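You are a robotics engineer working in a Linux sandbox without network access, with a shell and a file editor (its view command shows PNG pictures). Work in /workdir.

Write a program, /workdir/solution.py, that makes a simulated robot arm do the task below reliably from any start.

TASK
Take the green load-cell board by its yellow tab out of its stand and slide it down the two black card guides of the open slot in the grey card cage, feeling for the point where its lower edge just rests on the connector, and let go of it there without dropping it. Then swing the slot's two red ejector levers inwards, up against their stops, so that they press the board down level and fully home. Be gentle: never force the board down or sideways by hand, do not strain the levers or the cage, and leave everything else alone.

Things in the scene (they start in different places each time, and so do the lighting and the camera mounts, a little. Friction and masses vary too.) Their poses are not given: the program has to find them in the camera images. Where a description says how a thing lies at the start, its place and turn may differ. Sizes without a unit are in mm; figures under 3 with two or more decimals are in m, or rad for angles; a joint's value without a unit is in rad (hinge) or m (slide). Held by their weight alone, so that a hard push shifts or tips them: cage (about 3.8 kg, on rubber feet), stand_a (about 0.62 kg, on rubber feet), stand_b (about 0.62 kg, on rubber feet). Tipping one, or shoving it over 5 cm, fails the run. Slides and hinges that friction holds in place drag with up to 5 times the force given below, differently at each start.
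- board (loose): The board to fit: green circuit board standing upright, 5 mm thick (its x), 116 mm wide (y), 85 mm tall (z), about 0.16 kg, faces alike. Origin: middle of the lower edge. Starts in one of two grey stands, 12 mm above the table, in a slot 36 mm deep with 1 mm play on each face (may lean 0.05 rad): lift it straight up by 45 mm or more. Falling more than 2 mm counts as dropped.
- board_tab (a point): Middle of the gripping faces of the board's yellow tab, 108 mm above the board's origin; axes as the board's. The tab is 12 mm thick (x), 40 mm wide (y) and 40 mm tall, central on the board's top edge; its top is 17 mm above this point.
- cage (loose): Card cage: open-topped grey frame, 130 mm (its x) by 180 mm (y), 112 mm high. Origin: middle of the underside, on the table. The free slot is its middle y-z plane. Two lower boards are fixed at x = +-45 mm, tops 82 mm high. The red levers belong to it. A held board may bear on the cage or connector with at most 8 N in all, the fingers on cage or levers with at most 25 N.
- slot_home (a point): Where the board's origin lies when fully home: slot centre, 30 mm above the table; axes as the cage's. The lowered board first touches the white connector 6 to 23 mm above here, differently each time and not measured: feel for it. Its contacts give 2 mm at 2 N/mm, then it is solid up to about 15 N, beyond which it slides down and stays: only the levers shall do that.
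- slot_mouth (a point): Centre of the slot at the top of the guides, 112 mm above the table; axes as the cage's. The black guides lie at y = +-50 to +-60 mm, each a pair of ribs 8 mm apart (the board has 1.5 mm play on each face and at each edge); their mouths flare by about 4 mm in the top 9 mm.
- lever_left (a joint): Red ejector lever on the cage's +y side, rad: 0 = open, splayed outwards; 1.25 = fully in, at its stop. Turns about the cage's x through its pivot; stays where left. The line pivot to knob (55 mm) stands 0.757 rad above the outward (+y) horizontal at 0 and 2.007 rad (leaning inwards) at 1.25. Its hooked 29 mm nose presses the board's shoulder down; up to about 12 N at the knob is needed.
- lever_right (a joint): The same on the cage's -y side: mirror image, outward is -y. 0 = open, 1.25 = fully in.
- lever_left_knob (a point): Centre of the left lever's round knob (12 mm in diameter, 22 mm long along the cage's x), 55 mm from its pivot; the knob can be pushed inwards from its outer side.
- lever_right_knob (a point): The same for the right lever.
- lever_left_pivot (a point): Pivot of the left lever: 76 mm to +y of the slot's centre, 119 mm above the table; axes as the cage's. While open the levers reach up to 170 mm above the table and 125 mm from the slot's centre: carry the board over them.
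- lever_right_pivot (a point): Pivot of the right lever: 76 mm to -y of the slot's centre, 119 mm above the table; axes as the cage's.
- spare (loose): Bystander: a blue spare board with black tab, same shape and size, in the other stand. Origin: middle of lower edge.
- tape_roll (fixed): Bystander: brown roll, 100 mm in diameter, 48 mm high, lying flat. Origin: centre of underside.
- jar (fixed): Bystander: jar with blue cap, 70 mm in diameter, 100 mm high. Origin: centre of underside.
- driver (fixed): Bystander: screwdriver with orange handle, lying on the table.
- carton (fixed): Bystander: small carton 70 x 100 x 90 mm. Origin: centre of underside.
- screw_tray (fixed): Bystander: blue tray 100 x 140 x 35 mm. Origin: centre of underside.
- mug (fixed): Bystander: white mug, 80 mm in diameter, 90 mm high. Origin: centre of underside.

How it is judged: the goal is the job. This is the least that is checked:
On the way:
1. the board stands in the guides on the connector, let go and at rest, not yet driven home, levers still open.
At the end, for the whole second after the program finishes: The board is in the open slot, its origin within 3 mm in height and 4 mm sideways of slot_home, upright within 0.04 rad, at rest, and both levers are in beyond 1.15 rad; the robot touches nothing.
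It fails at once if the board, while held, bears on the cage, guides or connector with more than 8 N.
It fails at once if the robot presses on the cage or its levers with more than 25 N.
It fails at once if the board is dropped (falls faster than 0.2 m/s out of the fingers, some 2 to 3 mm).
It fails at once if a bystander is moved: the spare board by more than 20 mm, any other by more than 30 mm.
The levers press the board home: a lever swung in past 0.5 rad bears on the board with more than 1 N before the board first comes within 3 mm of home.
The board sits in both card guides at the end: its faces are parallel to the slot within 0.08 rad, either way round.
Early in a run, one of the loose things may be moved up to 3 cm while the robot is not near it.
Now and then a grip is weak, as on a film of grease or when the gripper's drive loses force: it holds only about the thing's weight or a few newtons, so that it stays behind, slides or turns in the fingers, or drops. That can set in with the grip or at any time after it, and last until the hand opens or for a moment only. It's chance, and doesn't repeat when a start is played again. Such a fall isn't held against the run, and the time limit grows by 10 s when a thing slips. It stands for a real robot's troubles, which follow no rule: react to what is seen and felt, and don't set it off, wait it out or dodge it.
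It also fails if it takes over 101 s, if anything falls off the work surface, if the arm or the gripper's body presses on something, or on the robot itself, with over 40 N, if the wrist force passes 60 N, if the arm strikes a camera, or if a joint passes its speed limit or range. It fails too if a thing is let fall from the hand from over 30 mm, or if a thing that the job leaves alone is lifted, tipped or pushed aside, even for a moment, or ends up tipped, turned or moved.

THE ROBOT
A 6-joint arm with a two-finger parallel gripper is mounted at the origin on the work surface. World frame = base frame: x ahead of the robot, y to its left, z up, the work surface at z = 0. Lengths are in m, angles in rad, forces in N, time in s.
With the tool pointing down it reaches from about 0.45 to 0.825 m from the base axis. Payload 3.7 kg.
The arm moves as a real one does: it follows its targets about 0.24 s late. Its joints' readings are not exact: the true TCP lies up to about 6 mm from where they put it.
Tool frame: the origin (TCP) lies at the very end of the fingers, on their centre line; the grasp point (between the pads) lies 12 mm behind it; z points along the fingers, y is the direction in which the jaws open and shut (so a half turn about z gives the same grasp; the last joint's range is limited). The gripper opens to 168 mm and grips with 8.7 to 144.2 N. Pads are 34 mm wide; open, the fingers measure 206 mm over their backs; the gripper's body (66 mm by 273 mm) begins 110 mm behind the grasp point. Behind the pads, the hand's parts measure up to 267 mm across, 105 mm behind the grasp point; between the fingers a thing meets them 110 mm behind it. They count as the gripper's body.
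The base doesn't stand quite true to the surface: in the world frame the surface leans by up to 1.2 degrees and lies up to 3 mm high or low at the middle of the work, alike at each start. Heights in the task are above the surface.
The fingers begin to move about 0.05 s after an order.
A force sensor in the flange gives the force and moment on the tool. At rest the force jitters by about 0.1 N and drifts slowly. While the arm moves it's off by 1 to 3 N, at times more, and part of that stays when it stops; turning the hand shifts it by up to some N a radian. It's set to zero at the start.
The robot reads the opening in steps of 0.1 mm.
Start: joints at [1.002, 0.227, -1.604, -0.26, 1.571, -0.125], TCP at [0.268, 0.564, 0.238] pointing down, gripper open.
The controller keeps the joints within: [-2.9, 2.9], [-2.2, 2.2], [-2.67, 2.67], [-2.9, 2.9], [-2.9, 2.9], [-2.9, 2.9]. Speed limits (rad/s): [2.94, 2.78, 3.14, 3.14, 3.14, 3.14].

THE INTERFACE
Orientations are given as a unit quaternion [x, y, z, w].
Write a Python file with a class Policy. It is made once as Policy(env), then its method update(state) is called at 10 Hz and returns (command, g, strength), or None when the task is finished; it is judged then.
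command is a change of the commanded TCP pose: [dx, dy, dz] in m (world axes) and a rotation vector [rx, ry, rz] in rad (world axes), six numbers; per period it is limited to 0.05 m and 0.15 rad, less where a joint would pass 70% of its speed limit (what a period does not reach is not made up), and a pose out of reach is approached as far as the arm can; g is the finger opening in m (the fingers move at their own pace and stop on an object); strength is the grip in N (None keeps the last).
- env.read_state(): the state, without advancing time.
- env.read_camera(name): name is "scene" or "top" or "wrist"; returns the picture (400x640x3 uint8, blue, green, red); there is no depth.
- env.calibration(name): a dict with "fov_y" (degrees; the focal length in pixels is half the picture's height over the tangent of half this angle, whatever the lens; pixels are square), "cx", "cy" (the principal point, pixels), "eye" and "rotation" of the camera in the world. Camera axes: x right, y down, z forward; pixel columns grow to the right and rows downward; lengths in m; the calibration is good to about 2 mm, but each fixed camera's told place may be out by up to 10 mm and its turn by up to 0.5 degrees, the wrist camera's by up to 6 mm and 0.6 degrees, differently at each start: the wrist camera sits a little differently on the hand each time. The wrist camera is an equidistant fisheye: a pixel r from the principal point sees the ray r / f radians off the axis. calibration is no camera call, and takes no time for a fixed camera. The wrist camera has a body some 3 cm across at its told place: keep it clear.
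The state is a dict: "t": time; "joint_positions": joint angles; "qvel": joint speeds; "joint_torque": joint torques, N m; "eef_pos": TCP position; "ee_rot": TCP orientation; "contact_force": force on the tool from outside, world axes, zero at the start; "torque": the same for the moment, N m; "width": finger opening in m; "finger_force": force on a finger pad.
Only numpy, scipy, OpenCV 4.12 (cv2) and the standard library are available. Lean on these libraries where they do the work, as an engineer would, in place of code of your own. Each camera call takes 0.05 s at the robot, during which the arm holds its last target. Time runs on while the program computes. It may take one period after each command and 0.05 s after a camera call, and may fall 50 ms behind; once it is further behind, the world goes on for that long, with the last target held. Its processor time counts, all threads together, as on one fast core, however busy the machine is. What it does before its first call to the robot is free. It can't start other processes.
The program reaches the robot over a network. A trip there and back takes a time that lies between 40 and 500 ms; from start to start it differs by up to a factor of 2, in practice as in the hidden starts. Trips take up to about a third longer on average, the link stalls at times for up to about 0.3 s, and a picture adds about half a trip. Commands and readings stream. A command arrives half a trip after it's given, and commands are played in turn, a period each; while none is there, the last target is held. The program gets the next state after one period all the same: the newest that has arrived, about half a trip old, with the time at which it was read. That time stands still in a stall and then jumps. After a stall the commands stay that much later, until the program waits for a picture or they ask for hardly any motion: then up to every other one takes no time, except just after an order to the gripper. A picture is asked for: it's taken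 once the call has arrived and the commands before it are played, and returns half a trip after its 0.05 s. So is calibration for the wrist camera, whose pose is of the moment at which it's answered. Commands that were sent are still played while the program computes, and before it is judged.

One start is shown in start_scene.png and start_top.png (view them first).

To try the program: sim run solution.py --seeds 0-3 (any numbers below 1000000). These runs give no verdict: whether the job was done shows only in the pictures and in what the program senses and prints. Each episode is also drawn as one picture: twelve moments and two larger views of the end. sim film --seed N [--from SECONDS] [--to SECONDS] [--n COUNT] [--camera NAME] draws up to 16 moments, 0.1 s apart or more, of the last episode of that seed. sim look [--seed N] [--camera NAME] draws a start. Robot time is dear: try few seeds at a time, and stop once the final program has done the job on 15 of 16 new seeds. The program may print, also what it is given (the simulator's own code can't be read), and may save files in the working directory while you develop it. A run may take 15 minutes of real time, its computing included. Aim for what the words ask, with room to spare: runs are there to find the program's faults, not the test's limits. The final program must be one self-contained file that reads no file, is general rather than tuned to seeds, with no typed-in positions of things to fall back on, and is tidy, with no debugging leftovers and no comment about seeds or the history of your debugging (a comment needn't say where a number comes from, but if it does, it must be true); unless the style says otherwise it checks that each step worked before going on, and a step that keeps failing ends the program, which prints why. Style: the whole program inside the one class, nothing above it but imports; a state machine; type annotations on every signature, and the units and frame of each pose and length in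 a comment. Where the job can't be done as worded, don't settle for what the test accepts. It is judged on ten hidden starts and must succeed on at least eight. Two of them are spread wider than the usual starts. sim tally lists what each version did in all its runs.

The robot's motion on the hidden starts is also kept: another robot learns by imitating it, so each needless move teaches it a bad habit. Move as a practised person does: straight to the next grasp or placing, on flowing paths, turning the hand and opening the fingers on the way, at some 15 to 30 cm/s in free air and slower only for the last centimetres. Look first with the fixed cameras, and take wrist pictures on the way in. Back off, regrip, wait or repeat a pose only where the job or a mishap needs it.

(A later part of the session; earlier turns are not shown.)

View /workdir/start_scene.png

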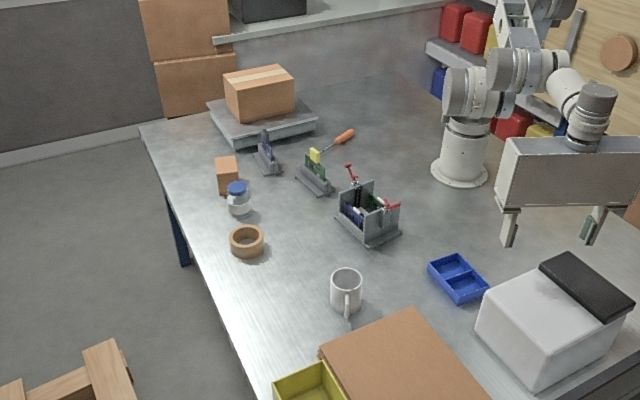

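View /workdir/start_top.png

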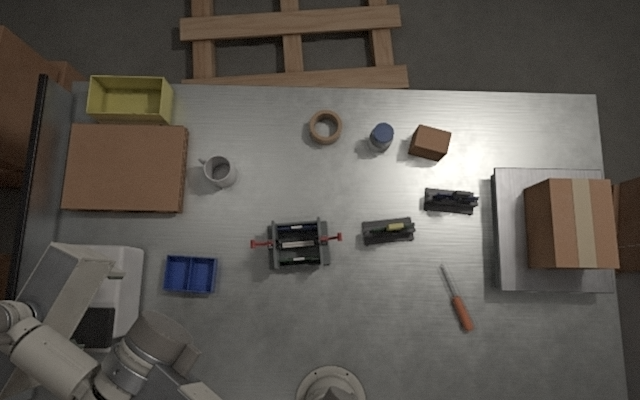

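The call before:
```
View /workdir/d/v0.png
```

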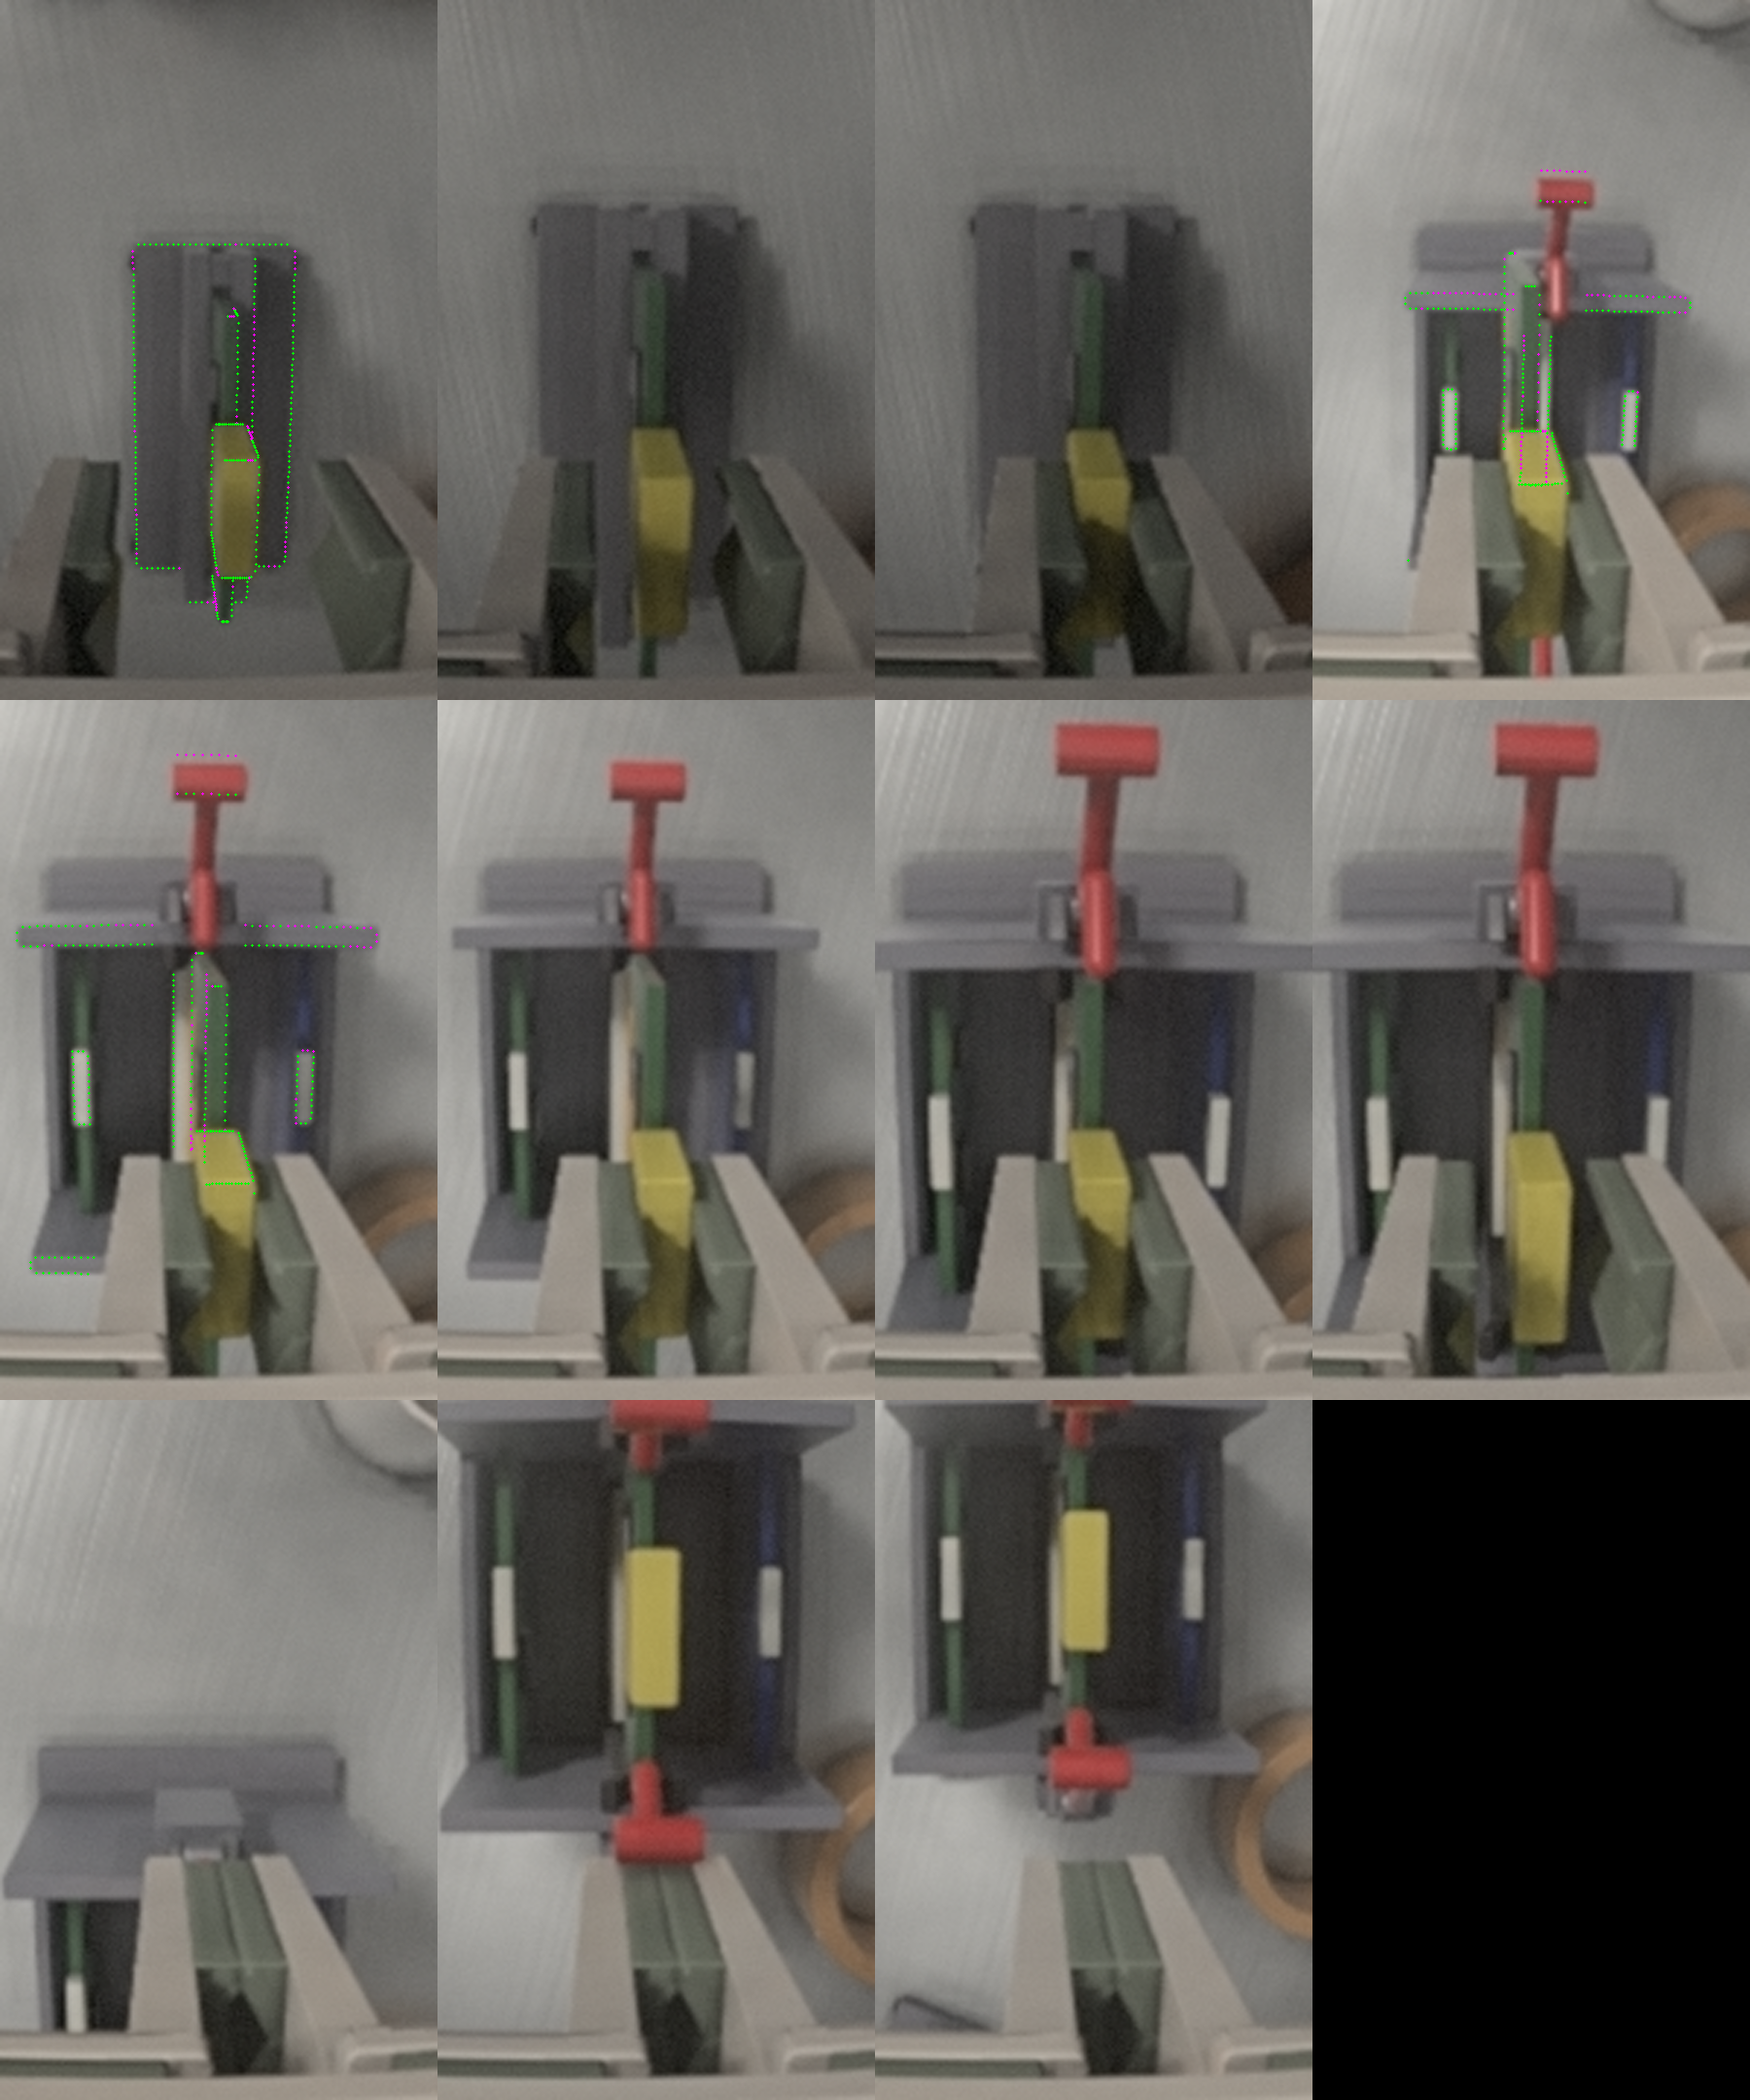

